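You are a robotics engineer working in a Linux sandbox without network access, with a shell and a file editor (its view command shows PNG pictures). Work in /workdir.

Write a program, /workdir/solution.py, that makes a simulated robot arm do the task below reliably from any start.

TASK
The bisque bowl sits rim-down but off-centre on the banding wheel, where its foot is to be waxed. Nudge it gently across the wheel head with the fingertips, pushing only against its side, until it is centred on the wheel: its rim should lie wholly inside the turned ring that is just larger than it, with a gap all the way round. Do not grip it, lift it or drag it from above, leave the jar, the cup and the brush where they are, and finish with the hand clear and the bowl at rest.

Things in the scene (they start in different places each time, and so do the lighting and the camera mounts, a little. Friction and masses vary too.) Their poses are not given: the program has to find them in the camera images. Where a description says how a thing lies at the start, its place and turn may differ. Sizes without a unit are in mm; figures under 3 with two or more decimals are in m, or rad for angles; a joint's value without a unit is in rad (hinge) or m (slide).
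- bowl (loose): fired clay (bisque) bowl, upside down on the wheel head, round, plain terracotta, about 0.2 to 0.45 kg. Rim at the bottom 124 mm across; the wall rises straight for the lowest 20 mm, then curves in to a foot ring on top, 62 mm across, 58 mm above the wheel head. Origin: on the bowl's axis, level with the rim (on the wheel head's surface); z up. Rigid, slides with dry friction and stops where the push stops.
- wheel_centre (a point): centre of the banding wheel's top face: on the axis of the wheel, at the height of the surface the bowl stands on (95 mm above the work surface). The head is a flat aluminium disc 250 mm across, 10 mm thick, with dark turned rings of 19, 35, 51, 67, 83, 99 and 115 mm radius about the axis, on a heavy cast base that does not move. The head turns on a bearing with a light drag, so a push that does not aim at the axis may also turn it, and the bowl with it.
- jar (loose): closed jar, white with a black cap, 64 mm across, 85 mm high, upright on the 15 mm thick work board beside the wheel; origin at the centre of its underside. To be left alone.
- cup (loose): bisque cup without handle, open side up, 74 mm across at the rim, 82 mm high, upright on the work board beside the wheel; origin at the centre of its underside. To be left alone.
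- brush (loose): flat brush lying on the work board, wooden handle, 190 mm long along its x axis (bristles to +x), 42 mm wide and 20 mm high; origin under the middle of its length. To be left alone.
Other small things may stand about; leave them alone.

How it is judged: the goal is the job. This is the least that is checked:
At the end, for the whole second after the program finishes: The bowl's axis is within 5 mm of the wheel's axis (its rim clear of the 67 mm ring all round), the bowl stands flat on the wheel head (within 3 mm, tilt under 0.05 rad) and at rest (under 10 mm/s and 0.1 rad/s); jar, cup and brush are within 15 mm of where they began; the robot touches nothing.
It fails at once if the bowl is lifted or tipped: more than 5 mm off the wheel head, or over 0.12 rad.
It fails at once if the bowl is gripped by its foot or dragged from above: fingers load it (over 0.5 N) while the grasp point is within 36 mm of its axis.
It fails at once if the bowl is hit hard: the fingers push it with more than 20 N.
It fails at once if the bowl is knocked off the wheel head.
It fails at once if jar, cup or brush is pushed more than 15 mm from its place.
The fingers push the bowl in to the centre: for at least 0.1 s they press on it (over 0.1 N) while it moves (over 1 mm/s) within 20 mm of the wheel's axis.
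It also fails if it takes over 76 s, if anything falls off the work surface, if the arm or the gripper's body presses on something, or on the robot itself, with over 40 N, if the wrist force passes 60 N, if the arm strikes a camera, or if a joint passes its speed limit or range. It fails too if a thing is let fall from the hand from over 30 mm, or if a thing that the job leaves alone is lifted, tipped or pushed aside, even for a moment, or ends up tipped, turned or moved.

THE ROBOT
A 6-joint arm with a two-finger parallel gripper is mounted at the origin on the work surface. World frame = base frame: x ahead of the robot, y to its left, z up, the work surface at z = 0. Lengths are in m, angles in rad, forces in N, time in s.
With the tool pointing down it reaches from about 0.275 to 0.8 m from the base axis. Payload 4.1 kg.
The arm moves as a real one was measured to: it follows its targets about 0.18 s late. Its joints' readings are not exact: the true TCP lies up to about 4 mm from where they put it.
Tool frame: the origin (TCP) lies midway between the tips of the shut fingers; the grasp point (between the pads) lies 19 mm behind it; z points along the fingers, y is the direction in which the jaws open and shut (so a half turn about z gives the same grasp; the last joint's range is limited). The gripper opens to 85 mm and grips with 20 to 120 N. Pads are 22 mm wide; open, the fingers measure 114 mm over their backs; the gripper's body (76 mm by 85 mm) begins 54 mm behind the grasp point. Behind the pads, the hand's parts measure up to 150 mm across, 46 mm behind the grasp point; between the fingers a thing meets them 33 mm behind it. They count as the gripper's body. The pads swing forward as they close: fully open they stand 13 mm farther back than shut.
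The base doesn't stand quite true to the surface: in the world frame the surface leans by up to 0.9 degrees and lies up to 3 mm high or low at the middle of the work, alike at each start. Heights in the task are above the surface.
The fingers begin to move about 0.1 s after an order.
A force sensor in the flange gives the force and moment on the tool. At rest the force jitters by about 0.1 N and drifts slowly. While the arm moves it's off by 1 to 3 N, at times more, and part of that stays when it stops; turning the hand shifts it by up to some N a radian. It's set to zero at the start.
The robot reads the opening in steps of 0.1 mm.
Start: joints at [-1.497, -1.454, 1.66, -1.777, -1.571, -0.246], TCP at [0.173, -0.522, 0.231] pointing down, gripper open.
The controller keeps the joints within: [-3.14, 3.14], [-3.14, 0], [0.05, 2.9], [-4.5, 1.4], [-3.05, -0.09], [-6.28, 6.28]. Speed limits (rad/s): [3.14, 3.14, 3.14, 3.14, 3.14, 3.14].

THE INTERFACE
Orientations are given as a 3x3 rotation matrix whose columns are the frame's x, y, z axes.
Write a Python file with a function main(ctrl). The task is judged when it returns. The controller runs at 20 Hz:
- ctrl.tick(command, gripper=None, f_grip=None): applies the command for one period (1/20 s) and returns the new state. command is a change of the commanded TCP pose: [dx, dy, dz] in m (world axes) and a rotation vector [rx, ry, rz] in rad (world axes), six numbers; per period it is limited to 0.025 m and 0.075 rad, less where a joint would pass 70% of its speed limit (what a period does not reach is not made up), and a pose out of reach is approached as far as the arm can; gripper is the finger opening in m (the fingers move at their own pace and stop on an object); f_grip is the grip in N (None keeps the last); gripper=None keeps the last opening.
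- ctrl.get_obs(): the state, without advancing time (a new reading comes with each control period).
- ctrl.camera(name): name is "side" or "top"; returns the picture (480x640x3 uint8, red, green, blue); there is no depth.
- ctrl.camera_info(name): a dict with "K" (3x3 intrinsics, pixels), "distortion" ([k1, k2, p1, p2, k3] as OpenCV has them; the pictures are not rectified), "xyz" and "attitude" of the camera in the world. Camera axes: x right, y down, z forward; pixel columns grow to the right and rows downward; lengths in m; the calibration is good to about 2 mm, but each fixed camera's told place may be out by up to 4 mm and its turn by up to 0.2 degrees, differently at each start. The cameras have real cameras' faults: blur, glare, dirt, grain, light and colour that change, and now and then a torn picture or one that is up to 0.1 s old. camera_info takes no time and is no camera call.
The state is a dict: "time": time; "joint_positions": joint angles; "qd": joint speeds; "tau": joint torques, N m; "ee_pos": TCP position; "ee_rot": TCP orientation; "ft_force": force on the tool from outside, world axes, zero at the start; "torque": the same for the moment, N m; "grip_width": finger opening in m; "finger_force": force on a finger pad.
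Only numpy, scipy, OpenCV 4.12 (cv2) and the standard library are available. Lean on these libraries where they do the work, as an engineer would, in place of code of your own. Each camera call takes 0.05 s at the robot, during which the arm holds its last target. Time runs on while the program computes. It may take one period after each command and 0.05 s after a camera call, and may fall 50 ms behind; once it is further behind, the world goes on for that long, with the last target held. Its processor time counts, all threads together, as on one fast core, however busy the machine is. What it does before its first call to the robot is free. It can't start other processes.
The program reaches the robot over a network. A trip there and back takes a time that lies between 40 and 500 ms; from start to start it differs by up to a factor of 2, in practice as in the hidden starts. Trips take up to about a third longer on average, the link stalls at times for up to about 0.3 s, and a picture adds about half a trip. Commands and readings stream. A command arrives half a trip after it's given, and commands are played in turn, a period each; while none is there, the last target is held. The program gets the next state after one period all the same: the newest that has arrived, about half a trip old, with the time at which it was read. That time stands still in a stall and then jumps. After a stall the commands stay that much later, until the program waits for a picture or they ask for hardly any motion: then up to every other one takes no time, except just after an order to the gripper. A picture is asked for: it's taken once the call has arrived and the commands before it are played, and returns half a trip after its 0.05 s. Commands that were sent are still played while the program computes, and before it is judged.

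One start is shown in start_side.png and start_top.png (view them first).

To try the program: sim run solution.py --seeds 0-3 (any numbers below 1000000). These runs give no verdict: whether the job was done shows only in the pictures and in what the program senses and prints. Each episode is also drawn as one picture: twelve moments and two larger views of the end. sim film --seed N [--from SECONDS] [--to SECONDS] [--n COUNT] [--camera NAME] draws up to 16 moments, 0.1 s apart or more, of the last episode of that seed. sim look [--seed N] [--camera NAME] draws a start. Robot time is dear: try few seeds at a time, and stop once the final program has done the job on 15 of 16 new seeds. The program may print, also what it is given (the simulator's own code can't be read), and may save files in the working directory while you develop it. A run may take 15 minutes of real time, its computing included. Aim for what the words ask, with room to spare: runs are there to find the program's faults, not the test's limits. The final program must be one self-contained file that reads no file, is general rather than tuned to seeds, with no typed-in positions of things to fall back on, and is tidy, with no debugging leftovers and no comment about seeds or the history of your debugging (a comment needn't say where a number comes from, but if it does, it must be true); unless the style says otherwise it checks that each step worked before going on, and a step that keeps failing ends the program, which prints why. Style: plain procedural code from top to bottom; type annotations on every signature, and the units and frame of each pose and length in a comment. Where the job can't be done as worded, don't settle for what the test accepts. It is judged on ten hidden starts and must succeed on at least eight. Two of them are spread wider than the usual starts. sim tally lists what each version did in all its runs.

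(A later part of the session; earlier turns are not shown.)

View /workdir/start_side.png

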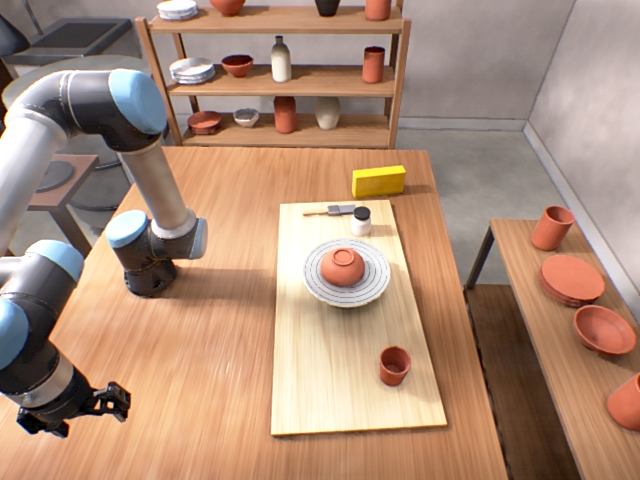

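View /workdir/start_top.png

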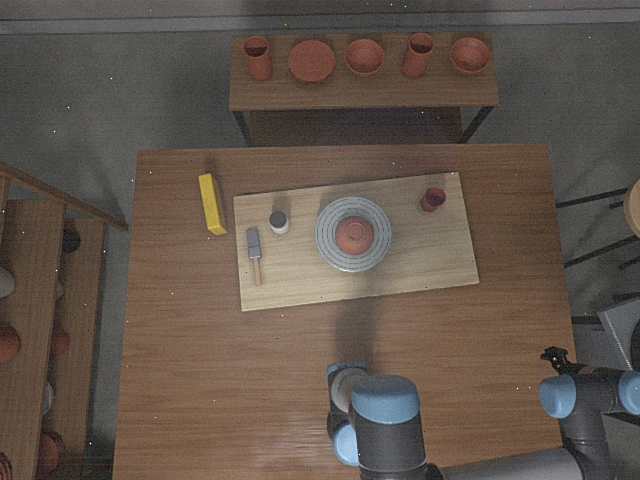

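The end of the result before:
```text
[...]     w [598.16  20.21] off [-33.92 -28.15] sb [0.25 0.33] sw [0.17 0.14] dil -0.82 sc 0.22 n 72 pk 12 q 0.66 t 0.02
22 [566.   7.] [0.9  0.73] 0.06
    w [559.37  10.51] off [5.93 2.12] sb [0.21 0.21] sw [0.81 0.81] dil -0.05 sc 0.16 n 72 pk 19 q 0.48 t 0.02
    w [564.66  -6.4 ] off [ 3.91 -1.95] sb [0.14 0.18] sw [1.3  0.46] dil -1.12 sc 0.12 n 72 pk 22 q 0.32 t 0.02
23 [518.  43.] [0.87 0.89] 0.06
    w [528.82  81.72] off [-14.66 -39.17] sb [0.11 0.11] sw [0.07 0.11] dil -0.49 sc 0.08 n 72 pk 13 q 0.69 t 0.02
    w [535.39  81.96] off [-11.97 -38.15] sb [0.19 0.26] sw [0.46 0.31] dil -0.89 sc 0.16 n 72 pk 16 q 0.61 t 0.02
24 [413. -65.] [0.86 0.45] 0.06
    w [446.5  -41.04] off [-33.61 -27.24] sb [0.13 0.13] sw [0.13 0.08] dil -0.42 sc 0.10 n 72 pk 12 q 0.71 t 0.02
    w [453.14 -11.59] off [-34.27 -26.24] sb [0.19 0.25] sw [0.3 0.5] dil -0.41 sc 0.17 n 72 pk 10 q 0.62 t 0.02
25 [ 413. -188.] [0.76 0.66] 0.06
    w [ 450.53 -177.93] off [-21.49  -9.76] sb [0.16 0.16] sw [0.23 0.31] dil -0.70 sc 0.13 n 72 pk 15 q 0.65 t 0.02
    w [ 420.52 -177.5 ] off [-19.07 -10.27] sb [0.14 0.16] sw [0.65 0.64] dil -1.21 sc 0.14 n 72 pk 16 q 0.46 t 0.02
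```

```bash
cd /workdir; cat > solution.py <<'E'
"""Centre an upturned bowl on a banding wheel by nudging its wall with the fingertips.

The program repeats: look, push the bowl towards the wheel's axis, clear the view.
Each picture gives the bowl's offset from the wheel's rings, which hardly depends on the
camera's calibration. Each push shows where the fingertips really are in relation to the
wheel, so the first push stops short and a later one lands on the axis.

Lengths are in m and positions in the world frame unless a comment says otherwise.
A "pose" is [x, y, z, yaw]: the TCP in the world frame (m) with the tool pointing down,
and the heading of the tool's x axis about world z (rad).
"""
from typing import Any

import cv2
import numpy as np
from scipy.optimize import least_squares

# The wheel and the bowl.
HEAD_Z = 0.095  # m, world height of the wheel head's top face
RING_FIRST = 0.019  # m, radius of the innermost ring
RING_PITCH = 0.016  # m, from ring to ring
RING_LIMIT = 0.119  # m, radius between the last ring and the head's edge
BOWL_RADIUS = 0.062  # m, at the straight wall
BOWL_PROFILE = (  # m, (radius, height above the rim); the shoulder is approximate
    (0.062, 0.000), (0.062, 0.020), (0.0605, 0.027), (0.057, 0.034),
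    (0.051, 0.041), (0.043, 0.047), (0.031, 0.058))

# Looking.
CAMERAS = ("top", "side")
SEARCH_X = (0.20, 0.95)  # m, world: the stretch of the head's plane searched for the bowl
SEARCH_Y = (-0.50, 0.50)  # m, world
SEARCH_STEP = 0.003  # m
MIN_RING_MATCH = 0.3  # correlation between the picture and the fitted rings
SIGHT_FLOOR = 0.0004  # m, error of a sighting that its fit does not reveal
SIGHT_AGREEMENT = 0.003  # m, sightings further apart than this are not averaged
LOOK_ROUNDS = 4  # pictures per camera before a look is given up

# Pushing, with the narrow sides of both fingertips.
FINGER_GAP = 0.012  # m, opening: the wall rests on both pads, or flat on one
PAD_HALF_WIDTH = 0.011  # m, from the TCP to the pushing face, along tool x
PUSH_Z = HEAD_Z + 0.012  # m, world: fingertips beside the straight wall
TRAVEL_Z = HEAD_Z + 0.095  # m, world: fingertips above the bowl's foot, the jar and the cup
STANDOFF = 0.006  # m, least gap between pads and wall on the way down
PARK_RADIUS = 0.40  # m from the base axis, where the arm hides the wheel from neither camera
PARK_TURN = -0.65  # rad about the base axis, from the wheel's bearing
TRAVEL_SPEED = 0.30  # m/s, mean
LOWER_SPEED = 0.08  # m/s, mean
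PUSH_SPEED = 0.012  # m/s
TURN_SPEED = 0.8  # rad/s, mean
FORCE_LIMIT = 10.0  # N, change of wrist force that stops a move near the bowl
PERIOD = 0.05  # s

# How far the hand may be from where the cameras and joints put it (standard deviations).
HAND_SPREAD = 0.004  # m, along world x and along world y
REACH_SPREAD = 0.001  # m, in the distance from the TCP to the bowl's axis at contact
PUSH_SPREAD = 0.0006  # m, in the measured outcome of one push

GOAL = 0.0015  # m, offset from the axis at which the bowl is left alone
TOLERANCE = 0.0035  # m, largest offset that surely leaves a gap to the 67 mm ring
LAST_PUSH_TIME = 58.0  # s, no push begins later than this


def project(camera: dict, points: np.ndarray) -> np.ndarray:
    """World points (m) to pixels, one row each."""
    rotation = camera["attitude"].T
    pixels, _ = cv2.projectPoints(points.reshape(-1, 3), cv2.Rodrigues(rotation)[0],
                                  -rotation @ camera["xyz"], camera["K"], camera["distortion"])
    return pixels.reshape(-1, 2)


def to_head_plane(camera: dict, pixels: np.ndarray) -> np.ndarray:
    """Pixels to world xy (m) in the plane of the wheel head, one row each."""
    flat = cv2.undistortPoints(pixels.astype(float).reshape(-1, 1, 2),
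                               camera["K"], camera["distortion"]).reshape(-1, 2)
    rays = np.column_stack([flat, np.ones(len(flat))]) @ camera["attitude"].T
    return camera["xyz"][:2] + rays[:, :2] * (HEAD_Z - camera["xyz"][2]) / rays[:, 2:]


def plan_view(camera: dict, image: np.ndarray, xs: np.ndarray, ys: np.ndarray) -> np.ndarray:
    """Resample an image on the head's plane: columns at world xs (m), rows at world ys (m)."""
    x, y = np.meshgrid(xs, ys)
    pixels = project(camera, np.dstack([x, y, np.full_like(x, HEAD_Z)]))
    return cv2.remap(image, pixels.reshape(*x.shape, 2).astype(np.float32), None,
                     cv2.INTER_LINEAR, borderMode=cv2.BORDER_REPLICATE)


def directions(count: int) -> np.ndarray:
    """Unit vectors evenly spread round a circle, one row each."""
    angles = np.linspace(0, 2 * np.pi, count, endpoint=False)
    return np.column_stack([np.cos(angles), np.sin(angles)])


def bowl_pixels(camera: dict, bowl: np.ndarray) -> np.ndarray:
    """Pixels of points all over a bowl whose axis is at world xy `bowl` (m)."""
    around = directions(144)
    return project(camera, np.vstack([
        np.column_stack([bowl + radius * around, np.full(len(around), HEAD_Z + height)])
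        for radius, height in BOWL_PROFILE]))


def hull_mask(shape: tuple, pixels: np.ndarray, grow: int) -> np.ndarray:
    """Mask of the convex hull of some pixels, grown by `grow` pixels."""
    mask = np.zeros(shape, np.uint8)
    cv2.fillConvexPoly(mask, cv2.convexHull(np.round(pixels).astype(np.int32)), 1)
    return cv2.dilate(mask, cv2.getStructuringElement(cv2.MORPH_ELLIPSE, (2 * grow + 1,) * 2))


def redness(picture: np.ndarray) -> np.ndarray:
    """Red less green: high on terracotta, near zero on aluminium, rings and shadows."""
    return picture[..., 0].astype(np.float32) - picture[..., 1]


def find_bowl(cameras: list[dict], pictures: list[np.ndarray]) -> np.ndarray:
    """Rough world xy (m) of the bowl: the best match to a red bowl shape on a plain ground."""
    xs, ys = np.arange(*SEARCH_X, SEARCH_STEP), np.arange(*SEARCH_Y, SEARCH_STEP)
    middle = np.array([xs.mean(), ys.mean()])  # m, world xy
    half = 40  # cells of the plan view, half the template's side
    score = np.zeros((len(ys), len(xs)))
    for camera, picture in zip(cameras, pictures):
        plan = plan_view(camera, redness(picture), xs, ys)
        cells = (to_head_plane(camera, bowl_pixels(camera, middle)) - middle) / SEARCH_STEP + half
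        inside = hull_mask((2 * half + 1,) * 2, cells, 0).astype(np.float32)
        window = hull_mask((2 * half + 1,) * 2, cells, 8).astype(np.float32)
        template = inside - window * inside.sum() / window.sum()
        spread = (cv2.filter2D(plan ** 2, -1, window)
                  - cv2.filter2D(plan, -1, window) ** 2 / window.sum())
        match = (cv2.filter2D(plan, -1, template / np.linalg.norm(template))
                 / np.sqrt(np.maximum(spread, 0) + 4 * window.sum()))
        score += np.maximum(match, 0) ** 2
    row, column = np.unravel_index(score.argmax(), score.shape)
    return np.array([xs[column], ys[row]])


def fit_bowl(camera: dict, picture: np.ndarray,
             guess: np.ndarray) -> tuple[np.ndarray, np.ndarray] | None:
    """Fit the bowl's outline near `guess`: world xy (m) and its covariance (m^2), or None."""
    red = cv2.GaussianBlur(redness(picture), (0, 0), 0.6)
    normals = directions(72)
    bowl = guess  # m, world xy
    for reach in (7.0, 3.0, 2.5):  # pixels searched to each side of the outline
        cloud = bowl_pixels(camera, bowl)
        outline = cloud[np.argmax(normals @ cloud.T, axis=1)]
        steps = np.arange(-reach, reach + 0.01, 0.25)
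        samples = outline[:, None] + steps[None, :, None] * normals[:, None]
        profiles = cv2.remap(red, samples.astype(np.float32), None, cv2.INTER_CUBIC)
        fall = profiles[:, :-4] - profiles[:, 4:]
        peak = fall.max(axis=1)
        seen = peak > max(1.0, 0.3 * np.median(peak))
        if seen.mean() < 0.6:
            return None
        near_peak = np.abs(np.arange(fall.shape[1]) - fall.argmax(axis=1)[:, None]) <= 6
        weight = (np.maximum(fall - 0.5 * peak[:, None], 0) * near_peak)[seen]
        shifts = weight @ steps[2:-2] / weight.sum(axis=1)  # pixels, outwards

        # Unknowns: the bowl's shift along world x and y (mm), and an even growth of the
        # outline (pixels) that takes up blur and glare.
        probe = project(camera, np.append(bowl, HEAD_Z) + 0.001 * np.eye(3, k=-1))
        design = np.column_stack([normals[seen] @ (probe[1:] - probe[0]).T, np.ones(len(shifts))])
        fit = least_squares(lambda p: design @ p - shifts, np.zeros(3), loss="soft_l1", f_scale=0.3)
        bowl = bowl + 0.001 * fit.x[:2]
    scatter = 1.48 * np.median(np.abs(fit.fun))  # pixels
    if scatter > 0.6 or abs(fit.x[2]) > 2.0:
        return None
    alike = 6  # neighbouring outline samples that share an error
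    return bowl, alike * (0.001 * scatter) ** 2 * np.linalg.inv(design.T @ design)[:2, :2]


def fit_wheel(camera: dict, picture: np.ndarray,
              bowl: np.ndarray) -> tuple[np.ndarray, np.ndarray] | None:
    """Fit the rings round a bowl at world xy `bowl` (m).

    Returns the wheel's axis as world xy (m) and its covariance (m^2), or None.
    """
    grey = cv2.GaussianBlur(picture.mean(axis=2, dtype=np.float32), (0, 0), 0.5)
    lines = cv2.morphologyEx(grey, cv2.MORPH_BLACKHAT, np.ones((3, 3), np.uint8))
    lines -= cv2.GaussianBlur(lines, (0, 0), 2.0)
    lines /= np.sqrt(cv2.GaussianBlur(lines ** 2, (0, 0), 4.0) + 1.0)
    hidden = hull_mask(grey.shape, bowl_pixels(camera, bowl), 3) > 0
    lines[hidden] = 0
    wave = 2 * np.pi / RING_PITCH  # rad/m

    # Coarse: slide a pattern of rings over the plan view. The head's edge counts as one more.
    grid = 0.002 * np.arange(-105, 106)  # m, from the bowl's axis
    play = 38  # cells the pattern may slide each way
    radii = np.hypot(*np.meshgrid(grid[play:-play], grid[play:-play]))  # m
    pattern = np.cos(wave * (radii - RING_FIRST)) * (radii < RING_LIMIT + RING_PITCH)
    score = cv2.matchTemplate(plan_view(camera, lines, bowl[0] + grid, bowl[1] + grid),
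                              pattern.astype(np.float32), cv2.TM_CCORR)
    wheel = bowl + 0.002 * (np.array(cv2.minMaxLoc(score)[3]) - play)  # m, world xy

    # Fine: Newton steps on the same match, over the pixels that show the head's face.
    edge = np.column_stack([wheel + RING_LIMIT * directions(72), np.full(72, HEAD_Z)])
    rows, columns = np.nonzero(hull_mask(grey.shape, project(camera, edge), 0) & ~hidden)
    points = to_head_plane(camera, np.column_stack([columns, rows]))  # m, world xy
    values = lines[rows, columns]
    for _ in range(5):
        radii = np.linalg.norm(points - wheel, axis=1)
        outward = (points - wheel) / radii[:, None]
        phase = wave * (radii - RING_FIRST)
        pulls = outward * (wave * values * np.sin(phase))[:, None]
        stiffness = (outward.T * (wave ** 2 * values * np.cos(phase))) @ outward
        if np.linalg.eigvalsh(stiffness)[0] <= 0:
            return None
        wheel = wheel + np.linalg.solve(stiffness, pulls.sum(axis=0))
    if np.corrcoef(values, np.cos(phase))[0, 1] < MIN_RING_MATCH:
        return None

    # The disagreement between sectors of the head gives the uncertainty.
    sector = np.argmax(outward @ directions(24).T, axis=1)
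    errors = np.linalg.solve(stiffness, np.array([pulls[sector == s].sum(axis=0)
                                                  for s in range(24)]).T)
    return wheel, errors @ errors.T


def sight(camera: dict, picture: np.ndarray, guess: np.ndarray) -> dict | None:
    """What one picture shows of a bowl near world xy `guess` (m), or None.

    "wheel": the axis, world xy (m); "offset": from it to the bowl's axis, world axes (m);
    "weight": the offset's inverse covariance (1/m^2).
    """
    bowl = fit_bowl(camera, picture, guess)
    wheel = None if bowl is None else fit_wheel(camera, picture, bowl[0])
    if wheel is None:
        return None
    return {"wheel": wheel[0], "offset": bowl[0] - wheel[0],
            "weight": np.linalg.inv(bowl[1] + wheel[1] + SIGHT_FLOOR ** 2 * np.eye(2))}


def look(ctrl: Any) -> tuple[np.ndarray, np.ndarray]:
    """Take pictures until two agree.

    Returns the wheel's axis, world xy (m), and the bowl's offset from it, world axes (m).
    """
    cameras = [ctrl.camera_info(name) for name in CAMERAS]
    sightings = []
    for _ in range(LOOK_ROUNDS):
        pictures = [ctrl.camera(name) for name in CAMERAS]
        guess = find_bowl(cameras, pictures)  # m, world xy
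        found = [sight(camera, picture, guess) for camera, picture in zip(cameras, pictures)]
        sightings += [s for s in found if s is not None]
        groups = [[s for s in sightings
                   if np.linalg.norm(s["offset"] - other["offset"]) < SIGHT_AGREEMENT]
                  for other in sightings]
        best = max(groups, key=lambda group: sum(np.trace(s["weight"]) for s in group), default=[])
        if len(best) >= 2:
            weight = sum(s["weight"] for s in best)
            wheel = np.linalg.solve(weight, sum(s["weight"] @ s["wheel"] for s in best))
            offset = np.linalg.solve(weight, sum(s["weight"] @ s["offset"] for s in best))
            return wheel, offset
    raise RuntimeError("the bowl and the wheel's rings cannot be made out in the pictures")


def read_pose(state: dict) -> np.ndarray:
    """The pose (m, rad; world frame) that the joints report."""
    return np.append(state["ee_pos"], np.arctan2(state["ee_rot"][1, 0], state["ee_rot"][0, 0]))


def step(ctrl: Any, change: np.ndarray) -> dict:
    """Change the commanded pose (m, rad; world axes) for one period."""
    return ctrl.tick([*change[:3], 0.0, 0.0, change[3]], gripper=FINGER_GAP)


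def glide(ctrl: Any, start: np.ndarray, end: np.ndarray, speed: float,
          rest_force: np.ndarray | None = None) -> bool:
    """Command a straight, eased move between two poses (m, rad; world) at a mean speed (m/s).

    Given the wrist force at rest (N, world axes), it backs out to `start` and returns False
    if the hand meets something hard.
    """
    change = end - start
    duration = max(np.linalg.norm(change[:3]) / speed, abs(change[3]) / TURN_SPEED, 0.3)  # s
    progress = (1 - np.cos(np.linspace(0, np.pi, int(np.ceil(duration / PERIOD)) + 1))) / 2
    for before, after in zip(progress, progress[1:]):
        state = step(ctrl, (after - before) * change)
        if rest_force is not None and np.linalg.norm(state["ft_force"] - rest_force) > FORCE_LIMIT:
            glide(ctrl, start + after * change, start, LOWER_SPEED)
            return False
    return True


def settle(ctrl: Any, target: np.ndarray) -> dict:
    """Wait until the arm stands at a pose (m, rad; world), making up any motion it has lost."""
    for _ in range(3):
        state = step(ctrl, np.zeros(4))
        moved_at = state["time"]  # s
        while True:
            miss = target - read_pose(state)  # m, rad; world axes
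            miss[3] = (miss[3] + np.pi) % (2 * np.pi) - np.pi
            if np.linalg.norm(miss[:3]) < 0.0005 and abs(miss[3]) < 0.01:
                return state
            if np.abs(state["qd"]).max() > 0.01:
                moved_at = state["time"]
            if state["time"] - moved_at > 0.8:
                break
            state = step(ctrl, np.zeros(4))
        glide(ctrl, target - miss, target, LOWER_SPEED)
    raise RuntimeError(f"the arm does not reach the pose {np.round(target, 3)}")


def hand_error_prior() -> tuple[np.ndarray, np.ndarray]:
    """A grid of possible hand errors and their probabilities.

    Each row is (x, y, reach) in m: the true TCP less the reported one in world axes, as the
    cameras see the world, and the true less the nominal distance to the bowl's axis at contact.
    """
    across, along = np.linspace(-4, 4, 81), np.linspace(-3, 3, 13)  # standard deviations
    grid = np.stack(np.meshgrid(across, across, along), axis=-1).reshape(-1, 3)
    belief = np.exp(-0.5 * (grid ** 2).sum(axis=1))
    return grid * (HAND_SPREAD, HAND_SPREAD, REACH_SPREAD), belief / belief.sum()


def plan_push(wheel: np.ndarray, offset: np.ndarray, errors: np.ndarray,
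              belief: np.ndarray) -> tuple[np.ndarray, np.ndarray]:
    """Where the TCP begins and ends a push towards the axis, both as world xy (m).

    The less sure the fingertips' place is, the further off they come down and the sooner
    they stop. `wheel` is world xy (m), `offset` is in world axes (m).
    """
    distance = np.linalg.norm(offset)  # m
    inward = -offset / distance
    lead = errors @ np.append(inward, 1.0)  # m, how far the pads are ahead of their nominal place
    doubt = np.sqrt(belief @ (lead - belief @ lead) ** 2)  # m
    short = max(min(2 * (doubt - PUSH_SPREAD), distance / 2), 1.2 * doubt - distance, 0.0)  # m
    error = belief @ errors  # m, (x, y, reach)
    centred = wheel - error[:2] - (BOWL_RADIUS + PAD_HALF_WIDTH + error[2]) * inward  # m, world xy
    return centred - (distance + STANDOFF + 3 * doubt) * inward, centred - short * inward


def learn(errors: np.ndarray, belief: np.ndarray, stop: np.ndarray,
          before: np.ndarray, after: np.ndarray) -> np.ndarray:
    """Update the belief in the hand errors from one push, whether or not it reached the bowl.

    `stop` is the TCP's furthest place, `before` and `after` the bowl's: xy from the wheel's
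    axis, world axes (m).
    """
    inward = -before / np.linalg.norm(before)
    pushed_to = stop @ inward + BOWL_RADIUS + PAD_HALF_WIDTH + errors @ np.append(inward, 1.0)  # m
    miss = np.maximum(pushed_to, before @ inward) - after @ inward  # m
    belief = belief * (np.exp(-0.5 * (miss / PUSH_SPREAD) ** 2) + 1e-6)
    return belief / belief.sum()


def push(ctrl: Any, pose: np.ndarray, begin: np.ndarray,
         end: np.ndarray) -> tuple[np.ndarray, np.ndarray]:
    """From `pose` (m, rad; world) come down at `begin`, push to `end` (world xy, m) and rise.

    Returns the new commanded pose and the furthest place the TCP reached, world xy (m).
    """
    heading = np.arctan2(end[1] - begin[1], end[0] - begin[0])  # rad, world
    yaw = heading + np.pi * np.round((pose[3] - heading) / np.pi)  # either side of the pads serves
    above = np.array([*begin, TRAVEL_Z, yaw])  # poses: m, rad; world
    beside = np.array([*begin, PUSH_Z, yaw])
    pushed = np.array([*end, PUSH_Z, yaw])
    backed = pushed - STANDOFF * np.array([np.cos(heading), np.sin(heading), 0.0, 0.0])
    clear = np.array([*backed[:2], TRAVEL_Z, yaw])

    glide(ctrl, pose, above, TRAVEL_SPEED)
    state = settle(ctrl, above)
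    if abs(state["grip_width"] - FINGER_GAP) > 0.005:
        raise RuntimeError("the fingers have not taken up their pushing gap")
    if not glide(ctrl, above, beside, LOWER_SPEED, state["ft_force"]):
        raise RuntimeError("the hand met something on its way down beside the bowl")
    if not glide(ctrl, beside, pushed, PUSH_SPEED, state["ft_force"]):
        glide(ctrl, beside, above, LOWER_SPEED)
        raise RuntimeError("the push met too much resistance")
    stop = settle(ctrl, pushed)["ee_pos"][:2]
    glide(ctrl, pushed, backed, 2 * PUSH_SPEED)
    glide(ctrl, backed, clear, 2 * LOWER_SPEED)
    return clear, stop


def centre_bowl(ctrl: Any) -> None:
    """Look and push until the bowl is centred; raise RuntimeError if that cannot be done."""
    errors, belief = hand_error_prior()
    pose = read_pose(ctrl.get_obs())  # m, rad; world
    wheel, offset = look(ctrl)  # m; world xy, and from there to the bowl in world axes
    print(f"wheel at {np.round(wheel, 3)} m, bowl {np.round(1000 * offset, 1)} mm from its axis")
    bearing = np.arctan2(wheel[1], wheel[0]) + PARK_TURN  # rad, world
    park = PARK_RADIUS * np.array([np.cos(bearing), np.sin(bearing)])  # m, world xy

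    while np.linalg.norm(offset) > GOAL and ctrl.get_obs()["time"] < LAST_PUSH_TIME:
        begin, end = plan_push(wheel, offset, errors, belief)  # m, world xy
        clear, stop = push(ctrl, pose, begin, end)
        pose = np.array([*park, TRAVEL_Z, clear[3]])
        glide(ctrl, clear, pose, TRAVEL_SPEED)
        before, offset = offset, look(ctrl)[1]
        belief = learn(errors, belief, stop - wheel, before, offset)
        print(f"{ctrl.get_obs()['time']:.1f} s: bowl {np.round(1000 * offset, 1)} mm from the axis")

    left = np.linalg.norm(offset)  # m
    if left > TOLERANCE:
        raise RuntimeError(f"time ran out with the bowl {1000 * left:.1f} mm off centre")
    print(f"centred to {1000 * left:.1f} mm")


def main(ctrl: Any) -> None:
    """Do the job, or say why it was given up."""
    try:
        centre_bowl(ctrl)
    except RuntimeError as failure:
        print(f"giving up: {failure}")
E
cat > tail.py <<'E'

import pickle as _p, time as _t
_main=main
class _R:
    def __init__(s,c): s.c=c; s.log=[]; s.pics=[]
    def tick(s,cmd,**k):
        o=s.c.tick(cmd,**k); s.log.append((list(cmd),o)); return o
    def get_obs(s): return s.c.get_obs()
    def camera_info(s,n): return s.c.camera_info(n)
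    def camera(s,n):
        p=s.c.camera(n); s.pics.append((n,len(s.log),p)); return p
_sight=sight
def sight(c,p,g):
    r=_sight(c,p,g)
    print('   ',None if r is None else (np.round(r['wheel']*1e3,1),np.round(r['offset']*1e3,2),np.round(1e3/np.sqrt(np.diag(r['weight'])),2)))
    return r
_learn=learn
def learn(e,b,*a):
    b=_learn(e,b,*a); m=b@e; print('    hand',np.round(m*1e3,1),np.round(1e3*np.sqrt(b@(e-m)**2),1)); return b
def main(ctrl):
    r=_R(ctrl)
    try: _main(r)
    finally:
        _p.dump(dict(log=r.log,pics=r.pics,info={n:ctrl.camera_info(n) for n in CAMERAS}),open('/workdir/data/r_%d.pkl'%int(ctrl.camera_info('top')['xyz'][2]*1e6),'wb'))
E
cat solution.py tail.py > dev.py; sim run dev.py --seeds 0-1; ls -t data pics
```

```text
seed 0: ran (23.5 s, 0.33 s of it while the program computed)
  peaks (forces smoothed over 0.04 s; joint_speed as a share of its limit): {'wrist_N': 1.09, 'joint_speed': 0.37}
  printed:
        (array([694.5,   8.8]), array([21.14, -0.11]), array([0.45, 0.44]))
        (array([689.4,   7.9]), array([20.99,  1.14]), array([0.44, 0.5 ]))
    wheel at [0.692 0.008] m, bowl [21.1  0.4] mm from its axis
        (array([694.5,   8.8]), array([ 7.08, -1.16]), array([0.44, 0.44]))
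        (array([689.3,   7.8]), array([ 6.63, -0.05]), array([0.44, 0.49]))
        hand [-0.6 -0.   0. ] [1.1 4.  1. ]
    12.8 s: bowl [ 6.8 -0.7] mm from the axis
        (array([694.4,   8.9]), array([ 0.99, -0.94]), array([0.47, 0.46]))
        (array([689.4,   7.7]), array([0.45, 0.74]), array([0.45, 0.51]))
        hand [-0.6 -0.1  0. ] [1.1 3.5 1. ]
    22.0 s: bowl [ 0.7 -0.2] mm from the axis
    centred to 0.7 mm
seed 1: ran (23.9 s, 0.54 s of it while the program computed)
  peaks (forces smoothed over 0.04 s; joint_speed as a share of its limit): {'wrist_N': 1.72, 'joint_speed': 0.54}
  printed:
        (array([496.1,  26.7]), array([ -9.49, -13.55]), array([0.49, 0.49]))
        None
        (array([496.1,  26.7]), array([ -9.45, -13.53]), array([0.49, 0.49]))
        None
    wheel at [0.496 0.027] m, bowl [ -9.5 -13.5] mm from its axis
        (array([496.2,  26.8]), array([-4.3 , -6.12]), array([0.47, 0.48]))
        None
        (array([496.2,  26.8]), array([-4.3 , -6.05]), array([0.48, 0.49]))
        None
        hand [0. 0. 0.] [3.3 2.5 1. ]
    13.5 s: bowl [-4.3 -6.1] mm from the axis
        (array([496. ,  26.8]), array([ 0.26, -0.43]), array([0.49, 0.49]))
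        None
        (array([496. ,  26.8]), array([ 0.25, -0.49]), array([0.49, 0.49]))
        None
        hand [0.1 0.1 0. ] [3.3 2.5 1. ]
    22.4 s: bowl [ 0.3 -0.5] mm from the axis
    centred to 0.5 mm
seed 0 drawn, picture: /workdir/pics/film_4_0.png
seed 1 drawn, picture: /workdir/pics/film_4_1.png
2 run
pics:
film_4_1.png
film_4_0.png
look_49.png
look_48.png
look_47.png
look_46.png
look_45.png
look_44.png
look_43.png
look_42.png
look_41.png
look_40.png
look_39.png
look_38.png
look_37.png
look_36.png
look_35.png
look_34.png
look_33.png
look_32.png
look_31.png
look_30.png
look_29.png
look_28.png
look_27.png
look_26.png
look_25.png
look_24.png
look_23.png
look_22.png
look_21.png
look_20.png
look_19.png
look_18.png
look_17.png
look_16.png
look_15.png
look_14.png
look_13.png
look_12.png
look_11.png
look_10.png
look_9.png
look_8.png
look_7.png
look_6.png
look_5.png
look_4.png
look_3.png
look_2.png
look_1.png

data:
r_1345056.pkl
r_1321696.pkl
p1_107649009.pkl
p0_110731516.pkl
```

View /workdir/pics/film_4_0.png

```bash
cd /workdir; cat > f.py <<'E'
import pickle,sys,numpy as np
np.set_printoptions(precision=2,suppress=True,linewidth=200)
d=pickle.load(open(sys.argv[1],'rb'))
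for c,o in d['log'][::3]:
    if o['ee_pos'][2]<0.15: print('%.2f'%o['time'],o['ee_pos']*1e3,o['ft_force'],'%.1f'%(o['grip_width']*1e3),'%.2f'%o['joint_positions'][2])
E
python3 f.py data/r_1321696.pkl; sim film --seed 0 --from 5 --to 20 --n 6 --camera side
```

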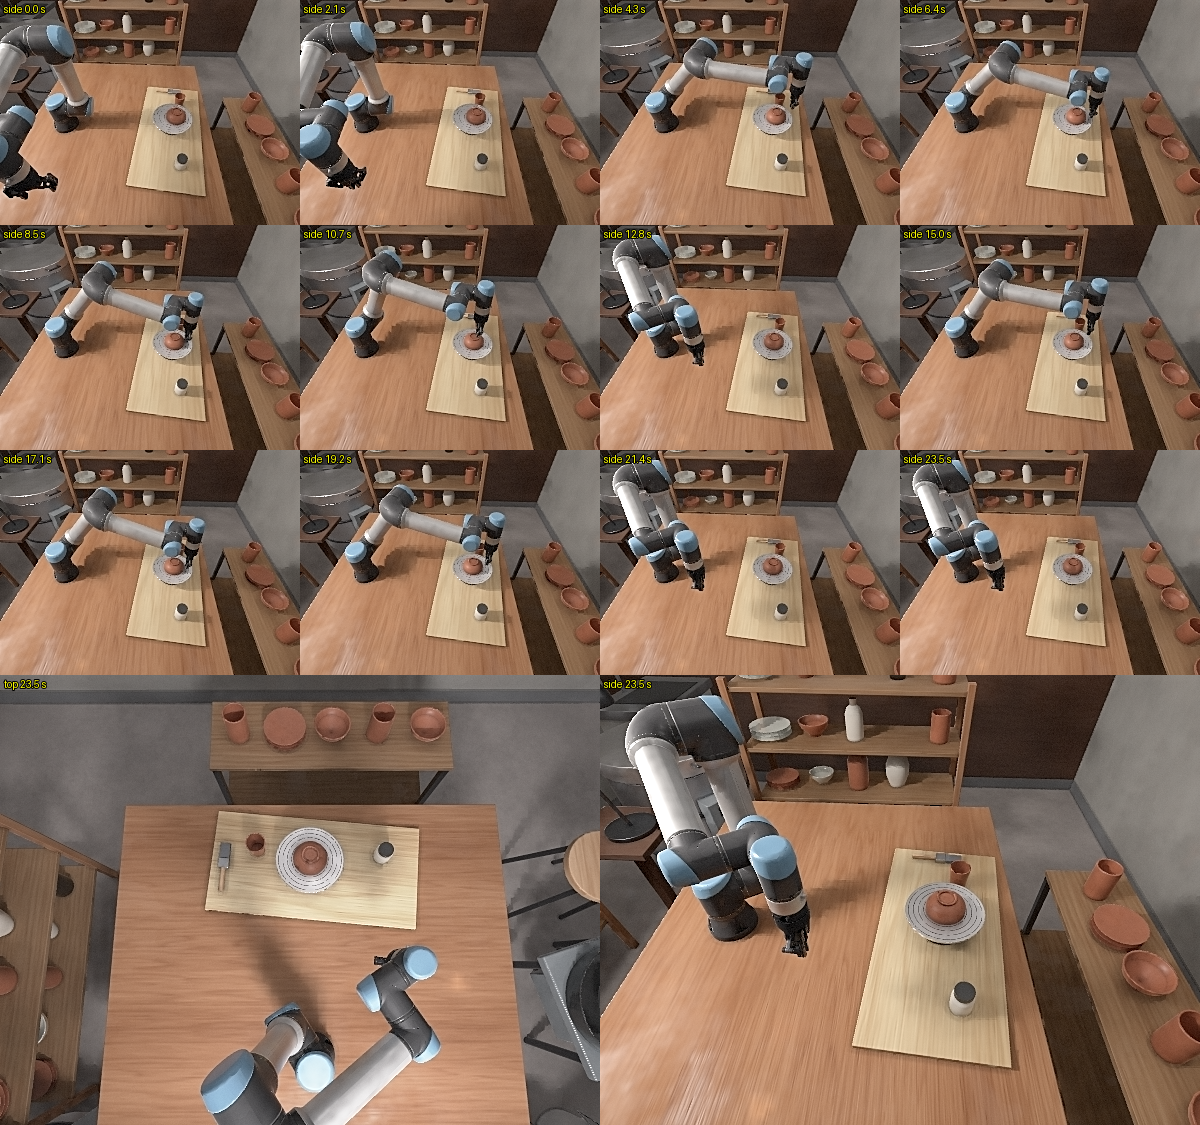

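```text
5.81 [804.42  10.82 140.  ] [-6.2  -2.79  0.29] 12.0 0.89
5.99 [804.34  10.82 120.96] [-5.94 -2.26  0.14] 12.0 0.93
6.13 [804.24  10.85 111.56] [-6.9  -3.13 -0.34] 12.0 0.94
6.27 [804.15  10.82 108.1 ] [-6.61 -3.42 -0.13] 12.0 0.95
6.39 [803.86  10.81 107.28] [-6.29 -3.16  0.2 ] 12.0 0.95
6.59 [802.86  10.78 107.03] [-6.37 -2.88  0.  ] 12.0 0.96
6.73 [801.65  10.73 106.99] [-6.16 -2.95  0.21] 12.0 0.97
6.88 [800.05  10.75 106.99] [-6.37 -2.88  0.05] 12.0 0.97
7.03 [797.87  10.7  106.98] [-6.09 -3.4  -0.18] 12.0 0.98
7.18 [795.53  10.63 106.97] [-6.48 -2.58  0.18] 12.0 1.00
7.32 [793.24  10.61 107.  ] [-5.97 -3.02 -0.2 ] 12.0 1.01
7.49 [790.05  10.52 107.02] [-6.   -2.94  0.05] 12.0 1.02
7.61 [787.93  10.49 107.03] [-5.96 -2.8  -0.34] 12.0 1.03
7.78 [785.23  10.44 107.05] [-5.15 -2.52 -0.48] 12.0 1.05
7.92 [782.59  10.39 107.02] [-5.06 -2.47 -0.08] 12.0 1.06
8.08 [779.94  10.3  107.04] [-4.93 -2.62 -0.26] 12.0 1.07
8.24 [777.56  10.27 107.07] [-5.35 -2.92  0.09] 12.0 1.08
8.38 [775.84  10.21 107.1 ] [-5.3  -3.25 -0.2 ] 12.0 1.09
8.53 [774.15  10.19 107.07] [-5.2  -2.68 -0.03] 12.0 1.10
8.69 [772.95  10.2  107.08] [-5.38 -2.94  0.01] 12.0 1.10
8.82 [772.34  10.16 107.06] [-5.29 -2.88 -0.23] 12.0 1.11
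8.98 [772.06  10.14 107.06] [-5.38 -3.03  0.12] 12.0 1.11
9.12 [771.99  10.15 107.05] [-5.3  -2.82  0.17] 12.0 1.11
9.22 [772.    10.17 107.05] [-5.33 -3.16 -0.13] 12.0 1.11
9.42 [772.79  10.26 107.04] [-6.58 -3.14 -0.12] 12.0 1.10
9.57 [775.88  10.23 107.03] [-6.5  -3.13 -0.28] 12.0 1.09
9.72 [777.28  10.28 110.53] [-6.81 -3.22 -1.66] 12.0 1.08
9.89 [777.8   10.25 129.37] [-7.58 -3.19 -1.38] 12.0 1.04
16.40 [780.37  -0.07 149.18] [-7.   -3.    0.55] 12.0 1.00
16.61 [780.34  -0.09 127.03] [-6.07 -2.34 -0.18] 12.0 1.04
16.73 [780.26  -0.05 116.32] [-6.1  -1.74  0.16] 12.0 1.05
16.93 [780.08  -0.04 108.45] [-5.66 -2.69 -0.04] 12.0 1.07
17.07 [779.37  -0.01 107.25] [-5.91 -2.4   0.43] 12.0 1.07
17.23 [777.81   0.14 107.06] [-5.84 -2.72  0.07] 12.0 1.08
17.37 [775.68   0.4  106.97] [-5.86 -2.71 -0.2 ] 12.0 1.09
17.52 [773.01   0.62 107.02] [-6.06 -2.5  -0.57] 12.0 1.10
17.67 [770.62   0.88 107.05] [-5.63 -2.65 -0.62] 12.0 1.11
17.80 [768.57   1.08 107.07] [-5.09 -2.08 -0.14] 12.0 1.12
17.97 [766.69   1.27 107.05] [-4.95 -2.31  0.02] 12.0 1.13
18.12 [765.85   1.34 107.08] [-4.72 -2.24  0.06] 12.0 1.13
18.27 [765.64   1.38 107.09] [-4.74 -2.25 -0.16] 12.0 1.14
18.42 [765.59   1.37 107.07] [-4.66 -2.44 -0.11] 12.0 1.14
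18.56 [765.59   1.36 107.08] [-4.98 -2.5   0.04] 12.0 1.14
18.70 [766.48   1.32 107.05] [-5.81 -2.46 -0.23] 12.0 1.13
18.88 [769.72   0.98 107.06] [-6.18 -2.31 -0.39] 12.0 1.12
19.00 [770.81   0.84 110.03] [-6.47 -3.23 -1.5 ] 12.0 1.11
19.16 [771.37   0.79 130.24] [-7.15 -2.58 -0.63] 12.0 1.07
picture: /workdir/pics/part_0_0.png
```

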